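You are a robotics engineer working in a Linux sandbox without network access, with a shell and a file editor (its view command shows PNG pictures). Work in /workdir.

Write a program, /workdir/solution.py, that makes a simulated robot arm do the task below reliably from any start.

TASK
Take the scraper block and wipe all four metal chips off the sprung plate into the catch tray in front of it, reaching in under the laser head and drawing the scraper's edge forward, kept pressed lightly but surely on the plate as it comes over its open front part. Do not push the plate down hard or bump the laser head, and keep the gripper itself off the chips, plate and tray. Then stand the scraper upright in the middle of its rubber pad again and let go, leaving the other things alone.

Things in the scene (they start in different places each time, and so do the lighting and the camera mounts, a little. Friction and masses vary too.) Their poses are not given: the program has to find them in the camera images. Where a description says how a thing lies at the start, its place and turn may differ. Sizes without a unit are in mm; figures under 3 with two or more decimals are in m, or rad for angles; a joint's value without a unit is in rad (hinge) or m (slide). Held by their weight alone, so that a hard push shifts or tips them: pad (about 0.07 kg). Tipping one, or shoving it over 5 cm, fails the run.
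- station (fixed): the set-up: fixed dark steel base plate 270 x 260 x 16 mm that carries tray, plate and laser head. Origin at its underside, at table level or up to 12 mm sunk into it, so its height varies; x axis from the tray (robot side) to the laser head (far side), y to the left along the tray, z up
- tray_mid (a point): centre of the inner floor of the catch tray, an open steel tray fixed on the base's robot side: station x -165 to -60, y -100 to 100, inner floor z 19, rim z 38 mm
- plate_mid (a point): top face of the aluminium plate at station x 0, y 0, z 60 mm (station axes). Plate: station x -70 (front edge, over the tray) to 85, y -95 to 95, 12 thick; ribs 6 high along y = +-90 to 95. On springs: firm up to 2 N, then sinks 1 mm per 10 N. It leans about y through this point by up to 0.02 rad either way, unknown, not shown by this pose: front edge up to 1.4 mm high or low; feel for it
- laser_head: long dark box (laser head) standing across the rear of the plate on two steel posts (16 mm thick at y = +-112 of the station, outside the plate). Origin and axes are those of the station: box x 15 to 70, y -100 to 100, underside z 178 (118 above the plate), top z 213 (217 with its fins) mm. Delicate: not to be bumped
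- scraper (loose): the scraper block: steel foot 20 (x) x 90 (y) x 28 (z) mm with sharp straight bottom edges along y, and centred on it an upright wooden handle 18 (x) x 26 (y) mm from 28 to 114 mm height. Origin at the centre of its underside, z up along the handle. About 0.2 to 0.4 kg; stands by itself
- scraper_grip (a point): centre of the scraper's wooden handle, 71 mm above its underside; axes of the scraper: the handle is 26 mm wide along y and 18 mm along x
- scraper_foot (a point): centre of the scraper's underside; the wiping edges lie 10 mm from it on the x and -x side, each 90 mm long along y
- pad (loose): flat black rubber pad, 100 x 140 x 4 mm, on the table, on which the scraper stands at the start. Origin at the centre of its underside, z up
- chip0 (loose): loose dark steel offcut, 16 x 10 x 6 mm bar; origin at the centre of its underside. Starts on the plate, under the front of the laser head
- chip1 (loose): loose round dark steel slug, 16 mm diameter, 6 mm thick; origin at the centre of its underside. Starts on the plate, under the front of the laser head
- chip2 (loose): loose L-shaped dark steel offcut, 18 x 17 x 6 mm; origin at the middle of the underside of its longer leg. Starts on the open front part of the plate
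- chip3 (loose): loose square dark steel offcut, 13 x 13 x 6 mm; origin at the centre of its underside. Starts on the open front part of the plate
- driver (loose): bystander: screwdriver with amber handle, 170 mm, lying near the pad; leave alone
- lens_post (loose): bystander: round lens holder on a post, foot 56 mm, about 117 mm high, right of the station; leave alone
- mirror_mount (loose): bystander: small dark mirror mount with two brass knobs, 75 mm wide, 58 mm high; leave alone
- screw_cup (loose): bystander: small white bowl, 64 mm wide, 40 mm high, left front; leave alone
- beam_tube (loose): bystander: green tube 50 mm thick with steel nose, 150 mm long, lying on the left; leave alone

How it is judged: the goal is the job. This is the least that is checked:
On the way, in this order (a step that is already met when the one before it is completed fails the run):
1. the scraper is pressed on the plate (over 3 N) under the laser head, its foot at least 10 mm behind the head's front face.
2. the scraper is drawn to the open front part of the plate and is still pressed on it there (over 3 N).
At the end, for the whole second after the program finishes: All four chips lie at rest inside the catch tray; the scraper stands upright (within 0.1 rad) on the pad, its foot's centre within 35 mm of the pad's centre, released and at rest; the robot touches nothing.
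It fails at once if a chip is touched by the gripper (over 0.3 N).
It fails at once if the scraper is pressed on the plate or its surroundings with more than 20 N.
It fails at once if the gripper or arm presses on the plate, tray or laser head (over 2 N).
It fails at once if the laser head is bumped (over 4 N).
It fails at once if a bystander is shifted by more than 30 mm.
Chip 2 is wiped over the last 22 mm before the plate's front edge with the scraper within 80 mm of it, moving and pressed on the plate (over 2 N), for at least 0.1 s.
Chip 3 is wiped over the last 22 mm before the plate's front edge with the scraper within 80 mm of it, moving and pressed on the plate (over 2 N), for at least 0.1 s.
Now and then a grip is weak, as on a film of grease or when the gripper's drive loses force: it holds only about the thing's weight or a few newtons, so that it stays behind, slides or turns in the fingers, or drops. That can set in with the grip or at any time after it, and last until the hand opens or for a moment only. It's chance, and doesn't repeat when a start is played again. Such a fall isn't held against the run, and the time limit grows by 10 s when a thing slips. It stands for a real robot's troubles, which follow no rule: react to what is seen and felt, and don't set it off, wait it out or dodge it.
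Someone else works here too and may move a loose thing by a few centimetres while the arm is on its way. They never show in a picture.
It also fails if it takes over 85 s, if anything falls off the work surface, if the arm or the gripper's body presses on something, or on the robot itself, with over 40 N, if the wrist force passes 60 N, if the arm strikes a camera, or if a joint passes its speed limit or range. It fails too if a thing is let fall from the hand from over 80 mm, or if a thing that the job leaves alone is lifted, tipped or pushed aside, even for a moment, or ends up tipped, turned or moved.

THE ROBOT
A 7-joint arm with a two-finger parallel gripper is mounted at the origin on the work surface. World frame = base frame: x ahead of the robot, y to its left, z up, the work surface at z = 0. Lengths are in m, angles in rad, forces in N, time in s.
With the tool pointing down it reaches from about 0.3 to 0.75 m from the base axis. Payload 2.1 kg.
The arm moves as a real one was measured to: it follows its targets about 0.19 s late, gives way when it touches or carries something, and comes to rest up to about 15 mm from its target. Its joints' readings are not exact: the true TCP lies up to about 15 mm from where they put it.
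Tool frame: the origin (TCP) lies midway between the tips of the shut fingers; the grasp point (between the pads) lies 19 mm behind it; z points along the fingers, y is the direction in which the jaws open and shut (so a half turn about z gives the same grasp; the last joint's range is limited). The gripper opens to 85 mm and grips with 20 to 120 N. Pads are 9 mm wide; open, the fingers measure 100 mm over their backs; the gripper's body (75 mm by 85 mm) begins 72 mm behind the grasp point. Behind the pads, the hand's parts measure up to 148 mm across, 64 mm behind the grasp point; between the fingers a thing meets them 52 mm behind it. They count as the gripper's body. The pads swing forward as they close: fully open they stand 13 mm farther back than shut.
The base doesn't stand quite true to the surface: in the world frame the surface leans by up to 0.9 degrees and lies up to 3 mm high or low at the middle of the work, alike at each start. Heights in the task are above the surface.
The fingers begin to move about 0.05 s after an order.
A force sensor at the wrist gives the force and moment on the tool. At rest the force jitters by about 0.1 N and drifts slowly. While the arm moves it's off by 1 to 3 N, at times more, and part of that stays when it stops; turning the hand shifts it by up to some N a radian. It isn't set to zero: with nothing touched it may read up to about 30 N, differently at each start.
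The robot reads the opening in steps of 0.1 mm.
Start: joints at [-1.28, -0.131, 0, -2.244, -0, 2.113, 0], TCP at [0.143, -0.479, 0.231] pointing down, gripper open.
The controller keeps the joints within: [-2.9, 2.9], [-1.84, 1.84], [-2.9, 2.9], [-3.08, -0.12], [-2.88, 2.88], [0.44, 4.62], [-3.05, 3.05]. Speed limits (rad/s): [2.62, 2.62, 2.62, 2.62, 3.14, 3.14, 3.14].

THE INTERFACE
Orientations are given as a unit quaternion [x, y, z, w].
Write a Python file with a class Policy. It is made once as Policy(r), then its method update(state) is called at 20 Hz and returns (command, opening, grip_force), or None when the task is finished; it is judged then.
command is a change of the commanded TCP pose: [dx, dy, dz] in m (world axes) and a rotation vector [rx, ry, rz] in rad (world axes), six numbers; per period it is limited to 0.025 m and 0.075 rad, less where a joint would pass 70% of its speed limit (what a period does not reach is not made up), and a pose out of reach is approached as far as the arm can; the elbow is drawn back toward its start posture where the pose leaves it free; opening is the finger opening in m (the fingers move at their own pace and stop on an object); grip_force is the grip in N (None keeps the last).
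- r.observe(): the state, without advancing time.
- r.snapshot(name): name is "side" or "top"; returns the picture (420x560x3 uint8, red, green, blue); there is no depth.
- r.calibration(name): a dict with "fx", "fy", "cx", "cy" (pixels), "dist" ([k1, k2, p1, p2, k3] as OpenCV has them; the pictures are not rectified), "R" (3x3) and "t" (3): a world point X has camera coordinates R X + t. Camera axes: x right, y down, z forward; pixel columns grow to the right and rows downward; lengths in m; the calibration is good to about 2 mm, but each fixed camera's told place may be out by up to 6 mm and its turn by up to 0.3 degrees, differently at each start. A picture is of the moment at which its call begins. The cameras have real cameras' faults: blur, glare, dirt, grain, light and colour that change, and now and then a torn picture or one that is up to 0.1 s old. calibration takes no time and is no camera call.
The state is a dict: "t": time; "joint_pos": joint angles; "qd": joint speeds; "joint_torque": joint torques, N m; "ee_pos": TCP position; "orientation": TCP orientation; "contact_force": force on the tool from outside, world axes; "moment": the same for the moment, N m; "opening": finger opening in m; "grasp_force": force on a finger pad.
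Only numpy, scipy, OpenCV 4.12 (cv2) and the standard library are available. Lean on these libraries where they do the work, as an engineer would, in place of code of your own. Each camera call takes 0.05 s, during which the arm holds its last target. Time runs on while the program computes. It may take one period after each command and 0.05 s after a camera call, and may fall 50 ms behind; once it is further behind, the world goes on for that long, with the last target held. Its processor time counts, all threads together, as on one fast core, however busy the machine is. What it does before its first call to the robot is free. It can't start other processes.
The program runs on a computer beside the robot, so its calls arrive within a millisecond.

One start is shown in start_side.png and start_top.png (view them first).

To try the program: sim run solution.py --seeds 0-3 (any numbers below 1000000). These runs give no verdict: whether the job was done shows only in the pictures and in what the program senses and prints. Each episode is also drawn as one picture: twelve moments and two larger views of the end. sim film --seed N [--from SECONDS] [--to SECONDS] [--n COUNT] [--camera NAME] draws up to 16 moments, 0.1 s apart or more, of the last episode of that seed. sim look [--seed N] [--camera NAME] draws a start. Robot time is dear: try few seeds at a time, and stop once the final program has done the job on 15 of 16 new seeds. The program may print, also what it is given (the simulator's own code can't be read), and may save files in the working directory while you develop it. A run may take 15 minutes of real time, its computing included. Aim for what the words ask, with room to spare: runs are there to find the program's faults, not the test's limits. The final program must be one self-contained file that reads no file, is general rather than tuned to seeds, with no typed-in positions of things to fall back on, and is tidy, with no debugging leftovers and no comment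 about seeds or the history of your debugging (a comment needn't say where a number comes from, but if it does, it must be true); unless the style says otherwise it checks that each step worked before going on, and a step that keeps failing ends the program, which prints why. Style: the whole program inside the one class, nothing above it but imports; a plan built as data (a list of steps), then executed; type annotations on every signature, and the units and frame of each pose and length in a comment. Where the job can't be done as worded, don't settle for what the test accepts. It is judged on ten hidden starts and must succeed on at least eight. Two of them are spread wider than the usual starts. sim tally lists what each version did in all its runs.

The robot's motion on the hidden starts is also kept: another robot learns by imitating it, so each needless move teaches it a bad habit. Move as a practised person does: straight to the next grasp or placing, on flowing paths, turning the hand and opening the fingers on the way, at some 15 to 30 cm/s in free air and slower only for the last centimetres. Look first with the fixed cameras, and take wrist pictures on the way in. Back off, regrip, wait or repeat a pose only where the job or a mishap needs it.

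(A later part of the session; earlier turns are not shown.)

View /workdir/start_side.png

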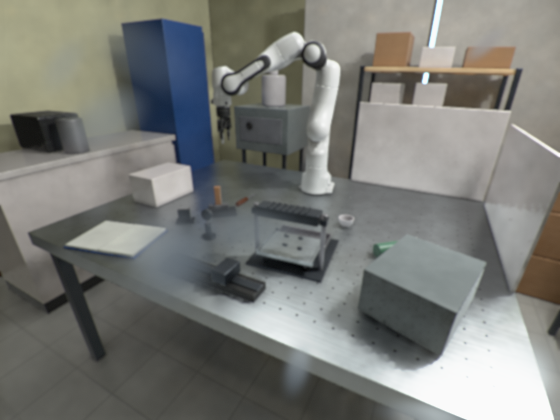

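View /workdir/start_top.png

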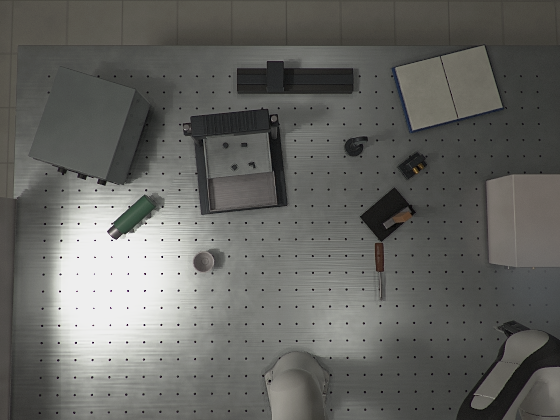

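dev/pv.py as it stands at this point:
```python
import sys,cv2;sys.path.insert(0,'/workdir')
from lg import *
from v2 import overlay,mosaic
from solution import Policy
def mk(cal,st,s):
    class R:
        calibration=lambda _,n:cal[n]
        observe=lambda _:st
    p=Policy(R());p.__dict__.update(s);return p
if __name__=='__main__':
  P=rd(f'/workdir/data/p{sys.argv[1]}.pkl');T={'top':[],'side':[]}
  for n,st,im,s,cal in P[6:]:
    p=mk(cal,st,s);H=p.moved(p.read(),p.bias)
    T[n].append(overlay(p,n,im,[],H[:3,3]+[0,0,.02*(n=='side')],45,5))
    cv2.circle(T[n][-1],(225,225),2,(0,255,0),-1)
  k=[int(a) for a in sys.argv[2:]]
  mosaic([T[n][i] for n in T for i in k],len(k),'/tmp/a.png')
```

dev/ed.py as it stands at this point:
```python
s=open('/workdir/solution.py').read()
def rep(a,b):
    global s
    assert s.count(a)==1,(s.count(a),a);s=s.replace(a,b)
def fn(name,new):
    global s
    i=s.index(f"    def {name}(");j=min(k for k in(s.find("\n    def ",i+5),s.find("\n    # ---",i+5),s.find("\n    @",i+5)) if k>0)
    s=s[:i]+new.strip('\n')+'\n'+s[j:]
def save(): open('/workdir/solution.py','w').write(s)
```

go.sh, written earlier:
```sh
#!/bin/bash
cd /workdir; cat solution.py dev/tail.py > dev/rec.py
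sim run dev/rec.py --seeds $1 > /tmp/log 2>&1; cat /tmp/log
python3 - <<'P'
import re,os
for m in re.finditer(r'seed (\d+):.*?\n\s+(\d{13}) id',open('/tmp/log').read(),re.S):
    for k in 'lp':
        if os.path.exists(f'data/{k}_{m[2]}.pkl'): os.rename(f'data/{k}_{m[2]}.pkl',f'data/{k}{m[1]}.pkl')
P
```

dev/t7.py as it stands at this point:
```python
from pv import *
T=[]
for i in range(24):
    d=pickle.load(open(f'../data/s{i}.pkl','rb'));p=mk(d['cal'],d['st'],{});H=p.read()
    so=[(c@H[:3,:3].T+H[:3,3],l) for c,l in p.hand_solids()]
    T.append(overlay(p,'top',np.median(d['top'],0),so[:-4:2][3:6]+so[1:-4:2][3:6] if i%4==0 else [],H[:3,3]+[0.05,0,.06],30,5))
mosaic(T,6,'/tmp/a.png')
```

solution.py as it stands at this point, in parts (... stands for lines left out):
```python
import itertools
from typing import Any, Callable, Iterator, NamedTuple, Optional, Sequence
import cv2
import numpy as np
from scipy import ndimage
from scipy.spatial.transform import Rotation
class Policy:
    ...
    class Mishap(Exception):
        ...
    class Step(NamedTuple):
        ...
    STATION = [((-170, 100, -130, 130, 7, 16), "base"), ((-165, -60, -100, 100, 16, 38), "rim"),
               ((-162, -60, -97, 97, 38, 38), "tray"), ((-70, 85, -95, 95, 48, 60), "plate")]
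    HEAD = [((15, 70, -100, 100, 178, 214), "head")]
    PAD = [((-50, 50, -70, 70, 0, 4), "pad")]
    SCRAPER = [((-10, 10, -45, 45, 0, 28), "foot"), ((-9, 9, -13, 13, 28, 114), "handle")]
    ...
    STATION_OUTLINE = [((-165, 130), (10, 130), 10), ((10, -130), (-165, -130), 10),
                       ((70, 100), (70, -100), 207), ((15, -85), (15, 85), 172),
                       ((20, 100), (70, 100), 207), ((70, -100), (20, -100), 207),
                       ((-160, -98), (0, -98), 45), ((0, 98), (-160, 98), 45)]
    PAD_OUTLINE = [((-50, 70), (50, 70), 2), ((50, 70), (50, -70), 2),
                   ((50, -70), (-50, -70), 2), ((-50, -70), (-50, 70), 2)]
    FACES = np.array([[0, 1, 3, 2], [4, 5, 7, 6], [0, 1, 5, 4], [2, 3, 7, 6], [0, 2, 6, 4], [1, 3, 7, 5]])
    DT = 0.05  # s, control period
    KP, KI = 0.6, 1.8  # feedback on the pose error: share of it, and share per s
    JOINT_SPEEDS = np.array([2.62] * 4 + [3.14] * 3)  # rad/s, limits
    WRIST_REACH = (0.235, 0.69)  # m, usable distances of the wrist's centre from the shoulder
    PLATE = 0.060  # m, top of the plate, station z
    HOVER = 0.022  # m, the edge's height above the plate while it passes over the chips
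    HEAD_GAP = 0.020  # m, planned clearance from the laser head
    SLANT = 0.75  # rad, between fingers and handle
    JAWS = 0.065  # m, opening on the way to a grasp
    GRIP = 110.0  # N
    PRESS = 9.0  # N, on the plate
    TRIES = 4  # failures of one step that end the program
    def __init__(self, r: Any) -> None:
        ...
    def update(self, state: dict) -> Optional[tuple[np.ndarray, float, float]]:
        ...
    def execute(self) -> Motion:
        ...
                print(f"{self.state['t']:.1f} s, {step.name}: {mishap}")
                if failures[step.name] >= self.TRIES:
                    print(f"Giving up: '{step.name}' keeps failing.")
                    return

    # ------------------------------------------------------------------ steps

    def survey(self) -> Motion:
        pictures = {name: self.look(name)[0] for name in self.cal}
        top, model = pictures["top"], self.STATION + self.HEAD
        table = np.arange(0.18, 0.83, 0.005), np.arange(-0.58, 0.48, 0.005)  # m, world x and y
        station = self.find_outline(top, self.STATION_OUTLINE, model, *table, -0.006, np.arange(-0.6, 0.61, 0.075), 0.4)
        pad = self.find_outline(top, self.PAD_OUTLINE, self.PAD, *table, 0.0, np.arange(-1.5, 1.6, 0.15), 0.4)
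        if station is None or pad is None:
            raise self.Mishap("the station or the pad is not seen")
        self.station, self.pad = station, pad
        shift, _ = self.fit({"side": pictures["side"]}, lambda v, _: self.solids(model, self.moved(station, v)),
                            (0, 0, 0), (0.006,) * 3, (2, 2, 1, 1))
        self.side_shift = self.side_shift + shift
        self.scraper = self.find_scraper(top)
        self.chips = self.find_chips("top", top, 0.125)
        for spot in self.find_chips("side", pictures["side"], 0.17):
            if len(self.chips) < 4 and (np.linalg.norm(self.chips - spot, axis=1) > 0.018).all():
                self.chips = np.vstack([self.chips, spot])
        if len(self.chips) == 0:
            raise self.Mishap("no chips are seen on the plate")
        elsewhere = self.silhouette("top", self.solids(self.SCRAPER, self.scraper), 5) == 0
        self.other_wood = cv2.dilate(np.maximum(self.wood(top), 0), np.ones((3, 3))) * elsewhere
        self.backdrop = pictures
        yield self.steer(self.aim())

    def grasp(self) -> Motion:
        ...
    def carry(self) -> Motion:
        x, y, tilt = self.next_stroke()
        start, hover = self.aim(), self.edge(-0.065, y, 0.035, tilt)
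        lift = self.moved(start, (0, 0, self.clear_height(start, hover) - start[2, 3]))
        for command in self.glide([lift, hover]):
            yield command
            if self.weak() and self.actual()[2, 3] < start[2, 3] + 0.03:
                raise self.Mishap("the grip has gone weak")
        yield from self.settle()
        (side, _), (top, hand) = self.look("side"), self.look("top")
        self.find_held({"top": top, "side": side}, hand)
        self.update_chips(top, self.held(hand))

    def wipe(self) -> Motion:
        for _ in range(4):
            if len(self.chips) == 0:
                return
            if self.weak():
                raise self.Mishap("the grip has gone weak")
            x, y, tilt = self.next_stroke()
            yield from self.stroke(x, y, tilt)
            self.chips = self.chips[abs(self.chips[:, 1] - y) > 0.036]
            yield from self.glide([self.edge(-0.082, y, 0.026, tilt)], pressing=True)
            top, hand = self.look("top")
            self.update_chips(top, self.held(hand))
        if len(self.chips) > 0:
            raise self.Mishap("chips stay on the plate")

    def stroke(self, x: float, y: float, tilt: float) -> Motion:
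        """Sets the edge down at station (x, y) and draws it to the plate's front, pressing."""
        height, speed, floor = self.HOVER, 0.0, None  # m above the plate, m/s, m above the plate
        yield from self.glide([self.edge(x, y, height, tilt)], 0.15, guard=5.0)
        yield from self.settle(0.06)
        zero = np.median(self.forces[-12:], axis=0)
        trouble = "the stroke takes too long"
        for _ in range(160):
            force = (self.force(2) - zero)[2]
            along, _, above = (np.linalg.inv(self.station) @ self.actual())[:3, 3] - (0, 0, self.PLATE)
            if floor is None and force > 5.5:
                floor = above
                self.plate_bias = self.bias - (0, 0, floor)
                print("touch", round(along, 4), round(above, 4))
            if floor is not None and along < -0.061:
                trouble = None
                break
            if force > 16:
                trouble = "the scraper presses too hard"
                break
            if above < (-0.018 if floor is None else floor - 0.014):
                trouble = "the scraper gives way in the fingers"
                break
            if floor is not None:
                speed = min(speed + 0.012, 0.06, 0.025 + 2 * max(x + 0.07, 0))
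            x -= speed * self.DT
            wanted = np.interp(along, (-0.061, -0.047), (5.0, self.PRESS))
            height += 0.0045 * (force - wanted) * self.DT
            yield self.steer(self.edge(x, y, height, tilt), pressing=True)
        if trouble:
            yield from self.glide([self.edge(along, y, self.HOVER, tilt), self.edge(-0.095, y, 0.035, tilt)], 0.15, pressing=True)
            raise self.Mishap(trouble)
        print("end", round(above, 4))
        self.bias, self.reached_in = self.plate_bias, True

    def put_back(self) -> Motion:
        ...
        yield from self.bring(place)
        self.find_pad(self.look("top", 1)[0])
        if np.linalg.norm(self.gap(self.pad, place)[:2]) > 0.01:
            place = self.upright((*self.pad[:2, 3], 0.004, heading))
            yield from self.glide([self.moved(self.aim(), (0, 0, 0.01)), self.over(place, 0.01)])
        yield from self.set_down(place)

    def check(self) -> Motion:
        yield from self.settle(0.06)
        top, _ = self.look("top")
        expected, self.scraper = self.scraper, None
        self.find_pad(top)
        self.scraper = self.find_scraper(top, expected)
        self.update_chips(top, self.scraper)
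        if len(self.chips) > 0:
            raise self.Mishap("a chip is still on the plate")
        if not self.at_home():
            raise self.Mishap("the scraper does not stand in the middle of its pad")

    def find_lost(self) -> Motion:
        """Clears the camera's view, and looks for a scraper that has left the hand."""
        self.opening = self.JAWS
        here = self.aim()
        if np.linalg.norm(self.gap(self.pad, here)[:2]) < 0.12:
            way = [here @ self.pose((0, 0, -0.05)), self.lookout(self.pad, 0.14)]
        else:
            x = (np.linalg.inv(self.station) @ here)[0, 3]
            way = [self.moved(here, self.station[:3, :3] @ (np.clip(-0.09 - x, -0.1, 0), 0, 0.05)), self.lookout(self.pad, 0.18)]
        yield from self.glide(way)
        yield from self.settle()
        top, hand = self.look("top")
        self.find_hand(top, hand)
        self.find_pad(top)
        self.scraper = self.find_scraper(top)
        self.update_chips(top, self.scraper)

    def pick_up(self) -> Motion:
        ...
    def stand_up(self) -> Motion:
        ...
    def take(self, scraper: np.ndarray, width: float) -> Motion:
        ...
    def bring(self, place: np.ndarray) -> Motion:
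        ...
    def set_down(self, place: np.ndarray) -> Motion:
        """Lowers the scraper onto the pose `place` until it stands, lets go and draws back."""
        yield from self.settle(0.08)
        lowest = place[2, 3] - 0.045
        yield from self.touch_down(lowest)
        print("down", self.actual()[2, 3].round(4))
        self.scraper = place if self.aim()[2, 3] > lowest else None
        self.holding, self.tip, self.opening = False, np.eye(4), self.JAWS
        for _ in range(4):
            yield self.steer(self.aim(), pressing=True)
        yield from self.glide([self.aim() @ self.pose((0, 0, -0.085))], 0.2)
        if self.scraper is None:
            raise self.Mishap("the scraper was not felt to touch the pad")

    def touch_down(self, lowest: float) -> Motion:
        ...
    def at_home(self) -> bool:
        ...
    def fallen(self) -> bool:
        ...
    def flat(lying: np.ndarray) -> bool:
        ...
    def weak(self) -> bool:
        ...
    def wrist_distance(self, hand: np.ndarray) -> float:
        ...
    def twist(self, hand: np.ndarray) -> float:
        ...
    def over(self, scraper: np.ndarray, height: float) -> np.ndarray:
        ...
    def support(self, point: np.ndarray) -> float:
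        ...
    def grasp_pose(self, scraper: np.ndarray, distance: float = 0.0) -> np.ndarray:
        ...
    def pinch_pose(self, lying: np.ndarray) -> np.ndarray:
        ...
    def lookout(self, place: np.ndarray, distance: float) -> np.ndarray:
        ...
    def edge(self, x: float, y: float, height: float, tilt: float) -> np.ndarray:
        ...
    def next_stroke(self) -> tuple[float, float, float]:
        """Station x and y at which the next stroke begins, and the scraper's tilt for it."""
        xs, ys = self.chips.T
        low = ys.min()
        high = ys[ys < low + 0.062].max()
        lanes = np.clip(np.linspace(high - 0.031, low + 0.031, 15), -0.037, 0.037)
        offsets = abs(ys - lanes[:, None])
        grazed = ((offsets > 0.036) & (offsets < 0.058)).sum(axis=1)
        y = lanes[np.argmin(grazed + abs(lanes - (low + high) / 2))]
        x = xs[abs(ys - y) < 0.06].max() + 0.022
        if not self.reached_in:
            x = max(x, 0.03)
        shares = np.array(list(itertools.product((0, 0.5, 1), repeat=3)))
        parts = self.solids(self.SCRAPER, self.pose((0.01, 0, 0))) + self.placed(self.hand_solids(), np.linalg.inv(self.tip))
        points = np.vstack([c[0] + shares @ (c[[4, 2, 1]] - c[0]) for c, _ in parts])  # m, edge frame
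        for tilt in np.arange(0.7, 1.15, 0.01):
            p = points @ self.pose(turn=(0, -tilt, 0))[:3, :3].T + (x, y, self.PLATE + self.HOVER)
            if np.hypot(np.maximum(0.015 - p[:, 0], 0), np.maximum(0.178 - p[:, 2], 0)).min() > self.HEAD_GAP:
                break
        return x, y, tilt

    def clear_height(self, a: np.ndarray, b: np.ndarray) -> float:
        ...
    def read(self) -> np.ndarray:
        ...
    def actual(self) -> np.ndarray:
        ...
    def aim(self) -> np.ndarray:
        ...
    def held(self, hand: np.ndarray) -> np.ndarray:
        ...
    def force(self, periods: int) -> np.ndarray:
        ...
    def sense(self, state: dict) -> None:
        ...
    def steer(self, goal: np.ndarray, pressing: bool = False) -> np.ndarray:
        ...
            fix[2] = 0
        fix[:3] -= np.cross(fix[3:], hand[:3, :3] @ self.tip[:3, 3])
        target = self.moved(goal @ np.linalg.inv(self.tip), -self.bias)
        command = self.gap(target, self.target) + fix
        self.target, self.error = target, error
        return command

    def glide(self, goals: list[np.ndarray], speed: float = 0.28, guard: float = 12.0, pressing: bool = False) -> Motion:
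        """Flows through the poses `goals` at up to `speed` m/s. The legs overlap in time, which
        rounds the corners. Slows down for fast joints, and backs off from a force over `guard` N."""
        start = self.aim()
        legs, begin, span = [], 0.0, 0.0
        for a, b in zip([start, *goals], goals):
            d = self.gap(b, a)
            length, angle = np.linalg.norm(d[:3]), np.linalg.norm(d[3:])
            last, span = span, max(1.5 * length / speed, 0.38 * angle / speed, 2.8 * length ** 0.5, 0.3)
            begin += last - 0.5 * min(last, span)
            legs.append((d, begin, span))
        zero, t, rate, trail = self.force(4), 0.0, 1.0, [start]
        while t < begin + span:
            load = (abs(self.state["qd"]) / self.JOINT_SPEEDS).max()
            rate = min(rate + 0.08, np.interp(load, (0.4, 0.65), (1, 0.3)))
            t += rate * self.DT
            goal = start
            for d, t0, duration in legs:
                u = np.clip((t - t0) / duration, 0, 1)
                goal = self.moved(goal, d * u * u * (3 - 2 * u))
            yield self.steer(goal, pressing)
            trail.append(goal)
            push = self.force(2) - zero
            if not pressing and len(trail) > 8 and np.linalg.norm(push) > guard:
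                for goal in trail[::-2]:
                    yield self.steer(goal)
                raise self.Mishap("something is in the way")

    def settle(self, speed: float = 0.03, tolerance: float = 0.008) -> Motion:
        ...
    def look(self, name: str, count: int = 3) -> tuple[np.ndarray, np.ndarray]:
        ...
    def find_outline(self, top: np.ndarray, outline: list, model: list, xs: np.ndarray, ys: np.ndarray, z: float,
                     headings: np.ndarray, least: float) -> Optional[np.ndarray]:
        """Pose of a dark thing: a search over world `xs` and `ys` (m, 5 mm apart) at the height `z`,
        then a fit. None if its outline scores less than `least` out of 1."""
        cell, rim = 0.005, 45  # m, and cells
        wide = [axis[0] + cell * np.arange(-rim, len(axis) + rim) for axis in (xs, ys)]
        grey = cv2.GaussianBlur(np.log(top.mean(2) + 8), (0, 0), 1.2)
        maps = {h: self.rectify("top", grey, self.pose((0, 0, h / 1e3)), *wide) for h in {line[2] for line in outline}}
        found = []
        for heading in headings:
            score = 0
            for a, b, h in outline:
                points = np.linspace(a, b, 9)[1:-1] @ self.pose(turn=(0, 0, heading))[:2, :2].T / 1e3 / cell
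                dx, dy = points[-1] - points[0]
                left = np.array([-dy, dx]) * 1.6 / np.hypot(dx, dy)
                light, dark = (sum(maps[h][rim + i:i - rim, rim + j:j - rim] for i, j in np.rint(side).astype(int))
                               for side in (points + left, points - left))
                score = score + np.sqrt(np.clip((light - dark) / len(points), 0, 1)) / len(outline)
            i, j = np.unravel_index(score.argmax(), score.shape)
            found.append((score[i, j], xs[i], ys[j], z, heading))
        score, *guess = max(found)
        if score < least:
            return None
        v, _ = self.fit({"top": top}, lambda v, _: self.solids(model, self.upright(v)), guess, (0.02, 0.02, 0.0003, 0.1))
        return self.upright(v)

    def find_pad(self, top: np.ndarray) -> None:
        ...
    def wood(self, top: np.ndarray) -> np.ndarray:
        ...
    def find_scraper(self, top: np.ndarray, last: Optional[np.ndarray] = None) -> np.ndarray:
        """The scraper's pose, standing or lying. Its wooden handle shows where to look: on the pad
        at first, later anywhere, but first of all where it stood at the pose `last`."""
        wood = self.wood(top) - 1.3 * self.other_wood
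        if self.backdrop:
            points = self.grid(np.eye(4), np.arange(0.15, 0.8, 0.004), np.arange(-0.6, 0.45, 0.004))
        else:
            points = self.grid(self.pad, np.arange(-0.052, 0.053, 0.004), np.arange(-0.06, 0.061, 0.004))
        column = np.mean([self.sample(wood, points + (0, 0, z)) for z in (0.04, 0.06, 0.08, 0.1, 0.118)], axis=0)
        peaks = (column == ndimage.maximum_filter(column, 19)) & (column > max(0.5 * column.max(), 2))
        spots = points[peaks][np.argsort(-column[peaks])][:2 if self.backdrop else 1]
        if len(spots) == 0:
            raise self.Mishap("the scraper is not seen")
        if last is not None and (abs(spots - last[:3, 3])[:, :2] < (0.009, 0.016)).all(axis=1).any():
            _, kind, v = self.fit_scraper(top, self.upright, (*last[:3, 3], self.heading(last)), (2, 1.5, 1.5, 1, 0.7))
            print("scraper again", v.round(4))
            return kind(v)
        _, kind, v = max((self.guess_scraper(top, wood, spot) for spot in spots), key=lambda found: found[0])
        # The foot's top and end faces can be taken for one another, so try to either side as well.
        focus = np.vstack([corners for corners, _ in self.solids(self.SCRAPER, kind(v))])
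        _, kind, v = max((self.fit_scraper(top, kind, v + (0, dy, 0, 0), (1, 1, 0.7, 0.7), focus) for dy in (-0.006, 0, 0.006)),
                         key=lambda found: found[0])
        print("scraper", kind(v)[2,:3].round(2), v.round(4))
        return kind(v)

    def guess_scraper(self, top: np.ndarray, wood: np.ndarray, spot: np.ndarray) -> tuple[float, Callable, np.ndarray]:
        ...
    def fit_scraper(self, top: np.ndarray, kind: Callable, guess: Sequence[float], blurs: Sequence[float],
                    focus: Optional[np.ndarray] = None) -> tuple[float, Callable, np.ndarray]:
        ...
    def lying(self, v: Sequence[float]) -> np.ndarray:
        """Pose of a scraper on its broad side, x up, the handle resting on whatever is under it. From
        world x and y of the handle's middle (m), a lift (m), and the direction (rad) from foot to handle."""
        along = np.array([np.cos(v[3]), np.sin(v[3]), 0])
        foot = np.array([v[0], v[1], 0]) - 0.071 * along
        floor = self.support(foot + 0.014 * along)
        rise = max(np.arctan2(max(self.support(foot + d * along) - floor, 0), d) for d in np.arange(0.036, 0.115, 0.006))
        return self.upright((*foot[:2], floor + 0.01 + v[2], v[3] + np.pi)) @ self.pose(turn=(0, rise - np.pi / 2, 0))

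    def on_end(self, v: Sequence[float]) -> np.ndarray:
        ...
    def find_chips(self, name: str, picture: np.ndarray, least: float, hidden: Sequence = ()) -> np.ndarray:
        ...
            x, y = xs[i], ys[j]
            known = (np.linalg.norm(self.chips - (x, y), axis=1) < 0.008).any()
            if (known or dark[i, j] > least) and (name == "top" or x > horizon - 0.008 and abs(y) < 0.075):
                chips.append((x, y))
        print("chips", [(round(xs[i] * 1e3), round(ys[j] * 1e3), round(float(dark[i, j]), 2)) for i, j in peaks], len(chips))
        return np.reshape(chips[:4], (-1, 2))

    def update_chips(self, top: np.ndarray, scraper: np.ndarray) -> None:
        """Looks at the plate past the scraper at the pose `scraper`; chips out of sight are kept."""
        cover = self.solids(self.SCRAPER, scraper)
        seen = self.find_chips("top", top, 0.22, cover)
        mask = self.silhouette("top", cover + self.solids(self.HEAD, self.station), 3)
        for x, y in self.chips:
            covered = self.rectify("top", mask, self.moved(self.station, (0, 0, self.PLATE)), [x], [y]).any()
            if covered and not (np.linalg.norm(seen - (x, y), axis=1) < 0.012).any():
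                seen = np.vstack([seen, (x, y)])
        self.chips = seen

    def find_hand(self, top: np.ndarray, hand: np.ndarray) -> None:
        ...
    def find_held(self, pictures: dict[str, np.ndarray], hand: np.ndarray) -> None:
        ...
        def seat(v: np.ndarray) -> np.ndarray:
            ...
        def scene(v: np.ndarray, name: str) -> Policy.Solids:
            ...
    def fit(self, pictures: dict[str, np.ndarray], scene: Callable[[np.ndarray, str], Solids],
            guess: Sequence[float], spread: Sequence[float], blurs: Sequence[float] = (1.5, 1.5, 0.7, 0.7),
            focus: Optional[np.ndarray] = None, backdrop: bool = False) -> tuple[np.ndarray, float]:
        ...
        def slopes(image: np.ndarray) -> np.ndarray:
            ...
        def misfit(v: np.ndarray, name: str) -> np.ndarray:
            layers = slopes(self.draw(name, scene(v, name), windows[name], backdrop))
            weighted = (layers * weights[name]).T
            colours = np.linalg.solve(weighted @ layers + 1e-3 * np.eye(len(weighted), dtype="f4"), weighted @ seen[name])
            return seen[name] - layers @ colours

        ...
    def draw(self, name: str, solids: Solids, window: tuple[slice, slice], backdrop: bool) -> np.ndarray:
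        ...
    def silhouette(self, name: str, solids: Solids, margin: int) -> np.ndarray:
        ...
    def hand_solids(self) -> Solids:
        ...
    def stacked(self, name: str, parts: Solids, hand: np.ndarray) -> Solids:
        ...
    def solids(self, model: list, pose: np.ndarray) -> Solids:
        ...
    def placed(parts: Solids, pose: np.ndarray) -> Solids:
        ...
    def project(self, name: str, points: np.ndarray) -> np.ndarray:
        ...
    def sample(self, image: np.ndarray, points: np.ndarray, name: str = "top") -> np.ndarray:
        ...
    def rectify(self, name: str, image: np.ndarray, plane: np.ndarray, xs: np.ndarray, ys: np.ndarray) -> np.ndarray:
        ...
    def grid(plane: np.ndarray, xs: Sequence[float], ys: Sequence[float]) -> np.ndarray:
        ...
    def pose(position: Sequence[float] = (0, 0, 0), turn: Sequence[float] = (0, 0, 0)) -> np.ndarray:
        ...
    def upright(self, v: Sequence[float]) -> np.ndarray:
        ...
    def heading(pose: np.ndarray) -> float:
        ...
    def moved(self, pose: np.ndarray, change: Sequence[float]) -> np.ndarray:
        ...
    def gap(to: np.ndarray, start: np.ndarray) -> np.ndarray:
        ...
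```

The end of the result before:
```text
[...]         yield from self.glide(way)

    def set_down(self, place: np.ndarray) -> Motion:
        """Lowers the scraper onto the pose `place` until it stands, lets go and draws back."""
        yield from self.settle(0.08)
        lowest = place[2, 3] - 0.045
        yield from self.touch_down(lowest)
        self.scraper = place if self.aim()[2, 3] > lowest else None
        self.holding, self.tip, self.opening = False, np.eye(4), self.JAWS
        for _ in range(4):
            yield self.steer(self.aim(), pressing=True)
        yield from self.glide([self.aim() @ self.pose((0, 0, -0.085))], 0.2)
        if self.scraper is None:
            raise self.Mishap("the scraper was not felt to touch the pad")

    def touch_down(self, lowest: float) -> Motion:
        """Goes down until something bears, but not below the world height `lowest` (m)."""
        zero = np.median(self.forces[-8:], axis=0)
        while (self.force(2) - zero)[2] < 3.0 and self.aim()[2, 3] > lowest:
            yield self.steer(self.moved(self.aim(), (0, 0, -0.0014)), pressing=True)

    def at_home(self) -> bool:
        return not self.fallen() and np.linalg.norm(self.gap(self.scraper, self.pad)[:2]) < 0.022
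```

```bash
cd /workdir/dev; OMP_NUM_THREADS=1 python3 - <<'E'
from pv import *
for s in list(range(0,24)):
    L=rd(f'../data/l{s}.pkl');F=np.array([l[0]['contact_force'][2] for l in L]);m=[]
    for i,(st,sn,w,c) in enumerate(L):
        if 'bring' in w:
            z=(hand(st)@sn['tip'])[2,3]+sn['bias'][2]-.004
            if z<.04: m.append((round(F[i-1:i+1].mean()-np.median(F[i-11:i+1]),1),round(z*1e3)))
    if m:print(s,max(m),min(z for _,z in m),end=' | ')
L=rd('../data/l19.pkl');P=rd('../data/p19.pkl');st,sn,w,c=[l for l in L if 'stroke' in l[2]][0];p=mk(P[0][4],st,sn)
for x in(0,.02,.03,.04,.05,.06,.07):
    p.chips=np.array([[x,.05]]);print(x,np.round(p.next_stroke(),3))
E
```

```text
9 (np.float64(-0.5), 23) 0 | 12 (np.float64(2.4), -4) -4 | 13 (np.float64(-0.8), 19) 19 | 14 (np.float64(-1.2), 33) 19 | 15 (np.float64(-0.7), 35) 15 | 16 (np.float64(-0.8), 18) 16 | 17 (np.float64(-0.3), 38) 23 | 18 (np.float64(-0.4), 19) 19 | 19 (np.float64(-0.7), 37) 21 | 20 (np.float64(-0.2), 37) 17 | 21 (np.float64(-0.8), 20) 20 | 22 (np.float64(-0.4), 36) 20 | 23 (np.float64(0.4), 34) 20 | 0 [0.03  0.037 0.71 ]
0.02 [0.042 0.037 0.81 ]
0.03 [0.052 0.037 0.91 ]
0.04 [0.062 0.037 1.   ]
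0.05 [0.072 0.037 1.1  ]
0.06 [0.082 0.037 1.14 ]
0.07 [0.092 0.037 1.14 ]
```

```bash
cd /workdir/dev; OMP_NUM_THREADS=1 python3 - <<'E'
from ed import *
rep('''        """Lowers the scraper onto the pose `place` until it stands, lets go and draws back."""
        yield from self.settle(0.08)
        lowest = place[2, 3] - 0.045
        yield from self.touch_down(lowest)
''','''        """Lowers the scraper onto the pose `place` until it stands, lets go and draws back. It touches
        early if it has slid down in the jaws, and late if it has slid up."""
        zero, lowest = np.median(self.forces[-8:], axis=0), place[2, 3] - 0.045  # N, and m in world z
        for command in self.settle(0.08):
            yield command
            if (self.force(2) - zero)[2] > 6.0:
                break
        else:
            yield from self.touch_down(lowest)
''')
rep('''        self.chips = self.find_chips("top", top, 0.125)
        for spot in self.find_chips("side", pictures["side"], 0.17):
            if len(self.chips) < 4 and (np.linalg.norm(self.chips - spot, axis=1) > 0.018).all():
                self.chips = np.vstack([self.chips, spot])
''','''        self.chips = self.find_chips("top", top, 0.125)
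        self.add_hidden_chips(pictures["side"], 4)
''')
rep('''        self.find_held({"top": top, "side": side}, hand)
        self.update_chips(top, self.held(hand))
''','''        self.find_held({"top": top, "side": side}, hand)
        count = len(self.chips)
        self.update_chips(top, self.held(hand))
        self.add_hidden_chips(side, count)
''')
rep('''    def update_chips(''','''    def add_hidden_chips(self, side: np.ndarray, count: int) -> None:
        """Looks under the laser head from the side if fewer than `count` chips are known."""
        for spot in self.find_chips("side", side, 0.17):
            if len(self.chips) < count and (np.linalg.norm(self.chips - spot, axis=1) > 0.018).all():
                self.chips = np.vstack([self.chips, spot])

    def update_chips(''')
rep('''> self.HEAD_GAP:
                break
        return x, y, tilt''','''> self.HEAD_GAP:
                return x, y, tilt
        raise self.Mishap("a chip lies too far under the laser head")''')
rep('''        x, y, tilt = self.next_stroke()
        start, hover''','''        """Brings the scraper before the plate, and looks at how it sits in the jaws and at the chips."""
        _, y, tilt = self.next_stroke()
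        start, hover''')
rep('''    def survey(self) -> Motion:
''','''    def survey(self) -> Motion:
        """Finds station, pad, scraper and chips, and lines the side camera up with the top one."""
''')
rep('''    def wipe(self) -> Motion:
''','''    def wipe(self) -> Motion:
        """Makes strokes until the top camera shows a clear plate."""
''')
rep('''    def check(self) -> Motion:
''','''    def check(self) -> Motion:
        """Looks whether the plate is clear and the scraper stands where it belongs."""
''')
rep('''            yield from self.glide([self.edge(along, y, self.HOVER, tilt), self.edge(-0.095, y, 0.035, tilt)], 0.15, pressing=True)
''','''            way_out = [self.edge(along, y, self.HOVER, tilt), self.edge(-0.095, y, 0.035, tilt)]
            yield from self.glide(way_out, 0.15, pressing=True)
''')
rep('''            x = (np.linalg.inv(self.station) @ here)[0, 3]
            way = [self.moved(here, self.station[:3, :3] @ (np.clip(-0.09 - x, -0.1, 0), 0, 0.05)), self.lookout(self.pad, 0.18)]
''','''            back = np.clip(-0.09 - (np.linalg.inv(self.station) @ here)[0, 3], -0.1, 0)  # m, station x
            way = [self.moved(here, self.station[:3, :3] @ (back, 0, 0.05)), self.lookout(self.pad, 0.18)]
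''')
rep('''        parts = self.solids(self.SCRAPER, self.pose((0.01, 0, 0))) + self.placed(self.hand_solids(), np.linalg.inv(self.tip))
''','''        parts = self.solids(self.SCRAPER, self.pose((0.01, 0, 0)))
        parts += self.placed(self.hand_solids(), np.linalg.inv(self.tip))
''')
rep('''guard: float = 12.0, pressing: bool = False) -> Motion:''','''guard: float = 12.0,
              pressing: bool = False) -> Motion:''')
rep('''        v, _ = self.fit({"top": top}, lambda v, _: self.solids(model, self.upright(v)), guess, (0.02, 0.02, 0.0003, 0.1))
''','''        v, _ = self.fit({"top": top}, lambda v, _: self.solids(model, self.upright(v)), guess,
                        (0.02, 0.02, 0.0003, 0.1))
''')
rep('''        _, kind, v = max((self.fit_scraper(top, kind, v + (0, dy, 0, 0), (1, 1, 0.7, 0.7), focus) for dy in (-0.006, 0, 0.006)),
                         key=lambda found: found[0])
''','''        tried = [self.fit_scraper(top, kind, v + (0, dy, 0, 0), (1, 1, 0.7, 0.7), focus) for dy in (-0.006, 0, 0.006)]
        _, kind, v = max(tried, key=lambda found: found[0])
''')
rep('''        rise = max(np.arctan2(max(self.support(foot + d * along) - floor, 0), d) for d in np.arange(0.036, 0.115, 0.006))
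        return self.upright((*foot[:2], floor + 0.01 + v[2], v[3] + np.pi)) @ self.pose(turn=(0, rise - np.pi / 2, 0))
''','''        rise = max(0, *(np.arctan2(self.support(foot + d * along) - floor, d) for d in np.arange(0.036, 0.115, 0.006)))
        return self.upright((*foot[:2], floor + 0.01 + v[2], v[3] + np.pi)) @ self.pose(turn=(0, rise - np.pi / 2, 0))
''')
rep('''                colours = np''','''                colours = np''') if 0 else None
save()
E
cd ..; awk 'length>120{print NR": "$0}' solution.py
```

```text
782:             colours = np.linalg.solve(weighted @ layers + 1e-3 * np.eye(len(weighted), dtype="f4"), weighted @ seen[name])
796:         return v, float(np.mean([1 - (misfit(v, name) ** 2).sum() / ((seen[name] ** 2).sum() + 1e-6) for name in pictures]))
805:         pixels = np.rint(((self.project(name, corners) - (columns.start, rows.start) + 0.5) * 4 - 0.5) * 16).astype("i4")
```

```bash
cd /workdir/dev; OMP_NUM_THREADS=1 python3 - <<'E'
from ed import *
rep('''            colours = np.linalg.solve(weighted @ layers + 1e-3 * np.eye(len(weighted), dtype="f4"), weighted @ seen[name])
''','''            normal = weighted @ layers + 1e-3 * np.eye(len(weighted), dtype="f4")
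            colours = np.linalg.solve(normal, weighted @ seen[name])
''')
rep('''        return v, float(np.mean([1 - (misfit(v, name) ** 2).sum() / ((seen[name] ** 2).sum() + 1e-6) for name in pictures]))
''','''        unexplained = [(misfit(v, name) ** 2).sum() / ((seen[name] ** 2).sum() + 1e-6) for name in pictures]
        return v, 1 - float(np.mean(unexplained))
''')
rep('''        pixels = np.rint(((self.project(name, corners) - (columns.start, rows.start) + 0.5) * 4 - 0.5) * 16).astype("i4")
''','''        fine = (self.project(name, corners) - (columns.start, rows.start) + 0.5) * 4 - 0.5  # px of the canvas
        pixels = np.rint(fine * 16).astype("i4")
''')
save()
E
cd ..; python3 - <<'E'
import ast
t=ast.parse(open('solution.py').read())
print([type(n).__name__ for n in t.body])
for f in ast.walk(t):
    if isinstance(f,ast.FunctionDef):
        if f.returns is None or any(a.annotation is None and a.arg!='self' for a in f.args.args): print('missing',f.name)
E
sim run solution.py --seeds 100-103
```

```text
['Import', 'ImportFrom', 'Import', 'Import', 'ImportFrom', 'ImportFrom', 'ClassDef']
seed 100: ran (25.42 s, 0.72 s of it while the program computed)
  peaks (forces smoothed over 0.04 s; joint_speed as a share of its limit): {'wrist_N': 6.75, 'joint_speed': 0.5}
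  printed:
    Done: the plate is clear and the scraper stands on its pad.
seed 101: ran (23.21 s, 0.76 s of it while the program computed)
  peaks (forces smoothed over 0.04 s; joint_speed as a share of its limit): {'wrist_N': 6.55, 'joint_speed': 0.4}
  printed:
    Done: the plate is clear and the scraper stands on its pad.
seed 102: ran (24.27 s, 0.72 s of it while the program computed)
  peaks (forces smoothed over 0.04 s; joint_speed as a share of its limit): {'wrist_N': 7.35, 'joint_speed': 0.58}
  printed:
    Done: the plate is clear and the scraper stands on its pad.
seed 103: ran (33.77 s, 0.88 s of it while the program computed)
  peaks (forces smoothed over 0.04 s; joint_speed as a share of its limit): {'wrist_N': 7.38, 'joint_speed': 0.39}
  printed:
    Done: the plate is clear and the scraper stands on its pad.
seed 100 drawn, picture: /workdir/pics/film_79_100.png
seed 101 drawn, picture: /workdir/pics/film_79_101.png
seed 102 drawn, picture: /workdir/pics/film_79_102.png
seed 103 drawn, picture: /workdir/pics/film_79_103.png
4 run
```

```bash
cd /workdir; cat > dev/ends.py <<'E'
import sys,glob,cv2,numpy as np,os
T=[]
for s in sys.argv[1:]:
    f=max(glob.glob(f'/workdir/pics/film_*_{s}.png'),key=os.path.getmtime);im=cv2.imread(f)[675:,:600][60:300,150:510]
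    im=cv2.resize(im,None,fx=2,fy=2,interpolation=cv2.INTER_CUBIC);cv2.putText(im,s,(5,25),0,.8,(0,255,255),2);T.append(im)
T+=[0*T[0]]*(len(T)%2)
cv2.imwrite('/tmp/a.png',np.vstack([np.hstack(T[i:i+2]) for i in range(0,len(T),2)]))
E
python3 dev/ends.py 100 101 102 103; sim film --seed 103 --from 6 --to 29 --n 16 --camera top
```

View /tmp/a.png

```text
picture: /workdir/pics/part_7_103.png
```

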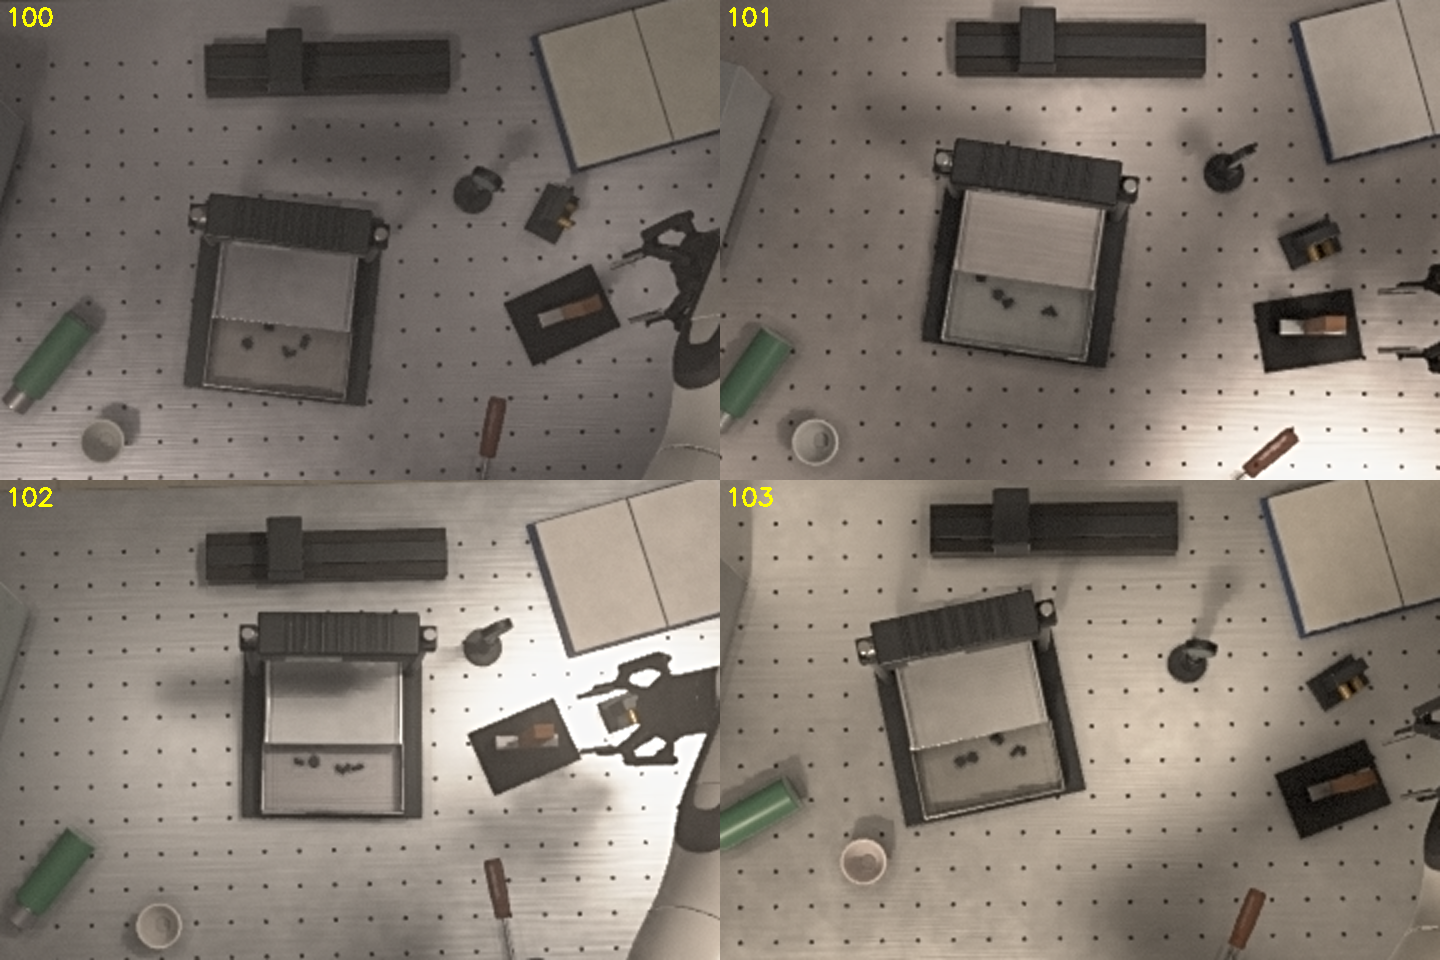

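View /workdir/pics/part_7_103.png

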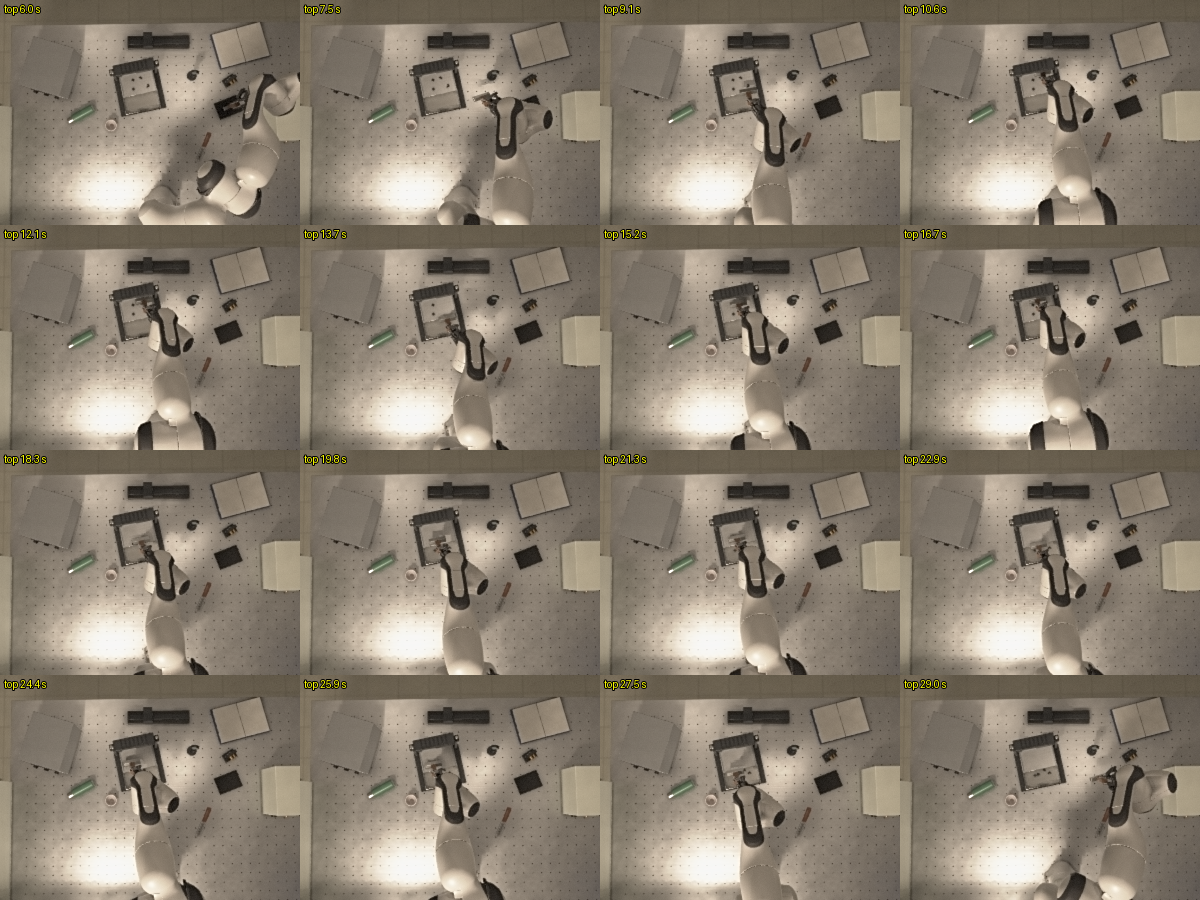

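```bash
cd /workdir; bash dev/go.sh 103 | grep -v " id"; cd dev; cat > t19.py <<'E'
from pv import *
from scipy import ndimage
def darkmap(p,pic,hidden):
    eye=np.linalg.inv(p.station)@(*p.eye["top"],1);horizon=0.012+(0.015-eye[0])*0.114/(eye[2]-0.178)
    xs=np.arange(-0.066,horizon,0.002);ys=np.arange(-0.082,0.083,0.002);level=p.moved(p.station,(0,0,.064))
    grey=p.rectify('top',pic.mean(2),level,xs,ys);grey[p.rectify('top',p.silhouette('top',hidden,2),level,xs,ys)>0]=np.median(grey)
    return xs,ys,grey,cv2.GaussianBlur(1-grey/ndimage.median_filter(grey,(15,21)),(0,0),2)
def looks(s):
    P=rd(f'../data/p{s}.pkl');L=rd(f'../data/l{s}.pkl');ts=np.array([l[0]['t'] for l in L]);i=0;S=L[1][1]
    while i+2<len(P):
        n,st,im,sn,cal=P[i]
        if P[i+2][0]!=n or P[i+2][1]['t']-st['t']>.2: i+=1;continue
        k=min(np.searchsorted(ts,st['t']-.01),len(L)-1);w=L[max(k-1,0)][2]
        if n=='top' and (i==0 or w.startswith(('wipe','carry'))):
            p=mk(cal,P[i+1][1],sn if i else S);top=np.median([x[2] for x in P[i:i+3]],0).astype('f4')
            yield p,top,(p.solids(p.SCRAPER,p.held(p.read())) if i else []),i==0
        i+=3
if __name__=='__main__':
  T=[]
  for s in [103]+list(range(0,24)):
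    print('==',s)
    for p,top,hid,first in looks(s):
        xs,ys,g,d=darkmap(p,top,hid);pk=np.argwhere((d==ndimage.maximum_filter(d,9))&(d>.12))
        known=lambda i,j:(np.linalg.norm(p.chips-(xs[i],ys[j]),axis=1)<.008).any()
        print('  ',[round(float(d[i,j]),2) for i,j in pk if known(i,j)],[(round(xs[i]*1e3),round(ys[j]*1e3),round(float(d[i,j]),2)) for i,j in pk if not known(i,j)])
        if s==103:T.append(cv2.resize(np.clip(g[::-1,::-1]*200/np.median(g),0,255).astype('u1'),(415,260)))
  cv2.imwrite('/tmp/a.png',np.vstack([np.hstack((T+[0*T[0]]*6)[i:i+3]) for i in (0,3)]))
E
OMP_NUM_THREADS=1 python3 t19.py
```

View /tmp/a.png

```text
seed 103: ran (33.69 s, 0.79 s of it while the program computed)
  peaks (forces smoothed over 0.04 s; joint_speed as a share of its limit): {'wrist_N': 7.6, 'joint_speed': 0.39}
  printed:
    Done: the plate is clear and the scraper stands on its pad.
seed 103 drawn, picture: /workdir/pics/film_80_103.png
1 run
== 103
   [0.55, 0.52, 0.57, 0.53] []
   [0.56, 0.47, 0.57, 0.54] []
   [0.56, 0.57] [(-50, -18, 0.23)]
   [] [(-54, 22, 0.25)]
   [] [(-50, 44, 0.23)]
   [] [(-54, 34, 0.21)]
== 0
   [0.24, 0.15, 0.42, 0.29] []
   [0.18, 0.15, 0.43, 0.3] []
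   [0.15, 0.3] [(-66, -82, 0.14)]
   [] []
== 1
   [0.45, 0.46, 0.48, 0.47] []
   [0.4, 0.52, 0.49, 0.46] []
   [0.46, 0.47] []
   [] []
== 2
   [0.58, 0.54, 0.61, 0.58] []
   [0.56, 0.52, 0.6, 0.58] []
   [0.58, 0.57] [(32, -10, 0.15)]
   [] [(32, -10, 0.12)]
== 3
   [0.47, 0.4, 0.57, 0.4] []
   [0.24, 0.39, 0.57, 0.41] []
   [0.41] []
   [] []
== 4
   [0.56, 0.53, 0.54, 0.61] []
   [0.52, 0.52, 0.58, 0.57] []
   [0.59] []
   [] []
== 5
   [0.53, 0.59, 0.54, 0.51] []
   [0.54, 0.58, 0.55, 0.51] [(-40, -74, 0.18)]
   [0.58, 0.55] []
   [] [(-66, -16, 0.13)]
== 6
   [0.58, 0.56, 0.47, 0.62] []
   [0.54, 0.62, 0.54, 0.62] []
   [0.55, 0.63] [(-54, -4, 0.2)]
   [] [(-54, 50, 0.13)]
== 7
   [0.54, 0.53, 0.53, 0.59] []
   [0.53, 0.57, 0.52, 0.59] [(-44, -74, 0.15)]
   [0.59] []
   [] []
== 8
   [0.66, 0.57, 0.63, 0.65] []
   [0.59, 0.61, 0.63, 0.68] []
   [0.65, 0.71] []
   [] []
== 9
   [0.47, 0.53, 0.51, 0.54] []
   [0.45, 0.54, 0.55, 0.55] []
   [0.54, 0.55] []
   [] []
== 10
   [0.54, 0.47, 0.55, 0.51] []
   [0.52, 0.55, 0.54, 0.52] [(-34, -82, 0.23)]
   [0.53] []
   [] []
== 11
   [0.36, 0.41, 0.37, 0.4] []
   [0.32, 0.39, 0.31, 0.41] []
   [0.41, 0.38] [(-52, 0, 0.15)]
   [] []
== 12
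   [0.58, 0.54, 0.5, 0.56] []
   [0.57, 0.51, 0.5, 0.57] []
   [0.57, 0.57] []
   [] []
== 13
   [0.49, 0.44, 0.45, 0.43] []
   [0.43, 0.44, 0.43] []
   [0.45] []
   [] []
== 14
   [0.39, 0.39, 0.43, 0.45] []
   [0.36, 0.38, 0.44, 0.44] []
   [0.39, 0.44] [(-66, -70, 0.22)]
   [] []
== 15
   [0.51, 0.48, 0.62, 0.51] []
   [0.46, 0.61, 0.51] []
   [] [(-66, -42, 0.16), (-66, 52, 0.14)]
== 16
   [0.52, 0.56, 0.51, 0.57] []
   [0.58, 0.5, 0.57] []
   [0.55, 0.57] []
   [0.56] []
   [] []
== 17
   [0.52, 0.55, 0.61, 0.52] []
   [0.53, 0.55, 0.6, 0.52] []
   [0.56, 0.61] []
   [0.61, 0.61] [(-38, -50, 0.12), (-36, -24, 0.14), (-34, 6, 0.17)]
   [] []
== 18
   [0.48, 0.49, 0.53, 0.51] []
   [0.38, 0.48, 0.51, 0.46] []
   [0.48, 0.52] []
   [0.37, 0.41] []
   [] []
== 19
   [0.57, 0.56, 0.58, 0.59] []
   [0.62, 0.47, 0.56, 0.59] []
   [0.57, 0.58] []
   [] []
== 20
   [0.47, 0.49, 0.4, 0.61] []
   [0.53, 0.47, 0.49, 0.6] []
   [0.41, 0.61] [(-8, -26, 0.48), (16, -56, 0.44)]
   [0.46, 0.55] []
   [] []
== 21
   [0.5, 0.5, 0.51, 0.49] []
   [0.5, 0.27, 0.51, 0.49] [(-54, -82, 0.21)]
   [0.49] []
   [0.32] [(-56, -18, 0.17)]
   [] []
== 22
   [0.6, 0.53, 0.5, 0.55] []
   [0.6, 0.55, 0.51, 0.56] []
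   [0.59, 0.56] []
   [] []
== 23
   [0.36, 0.41, 0.38, 0.49] []
   [0.24, 0.4, 0.38, 0.49] []
   [0.48] []
   [] []
```

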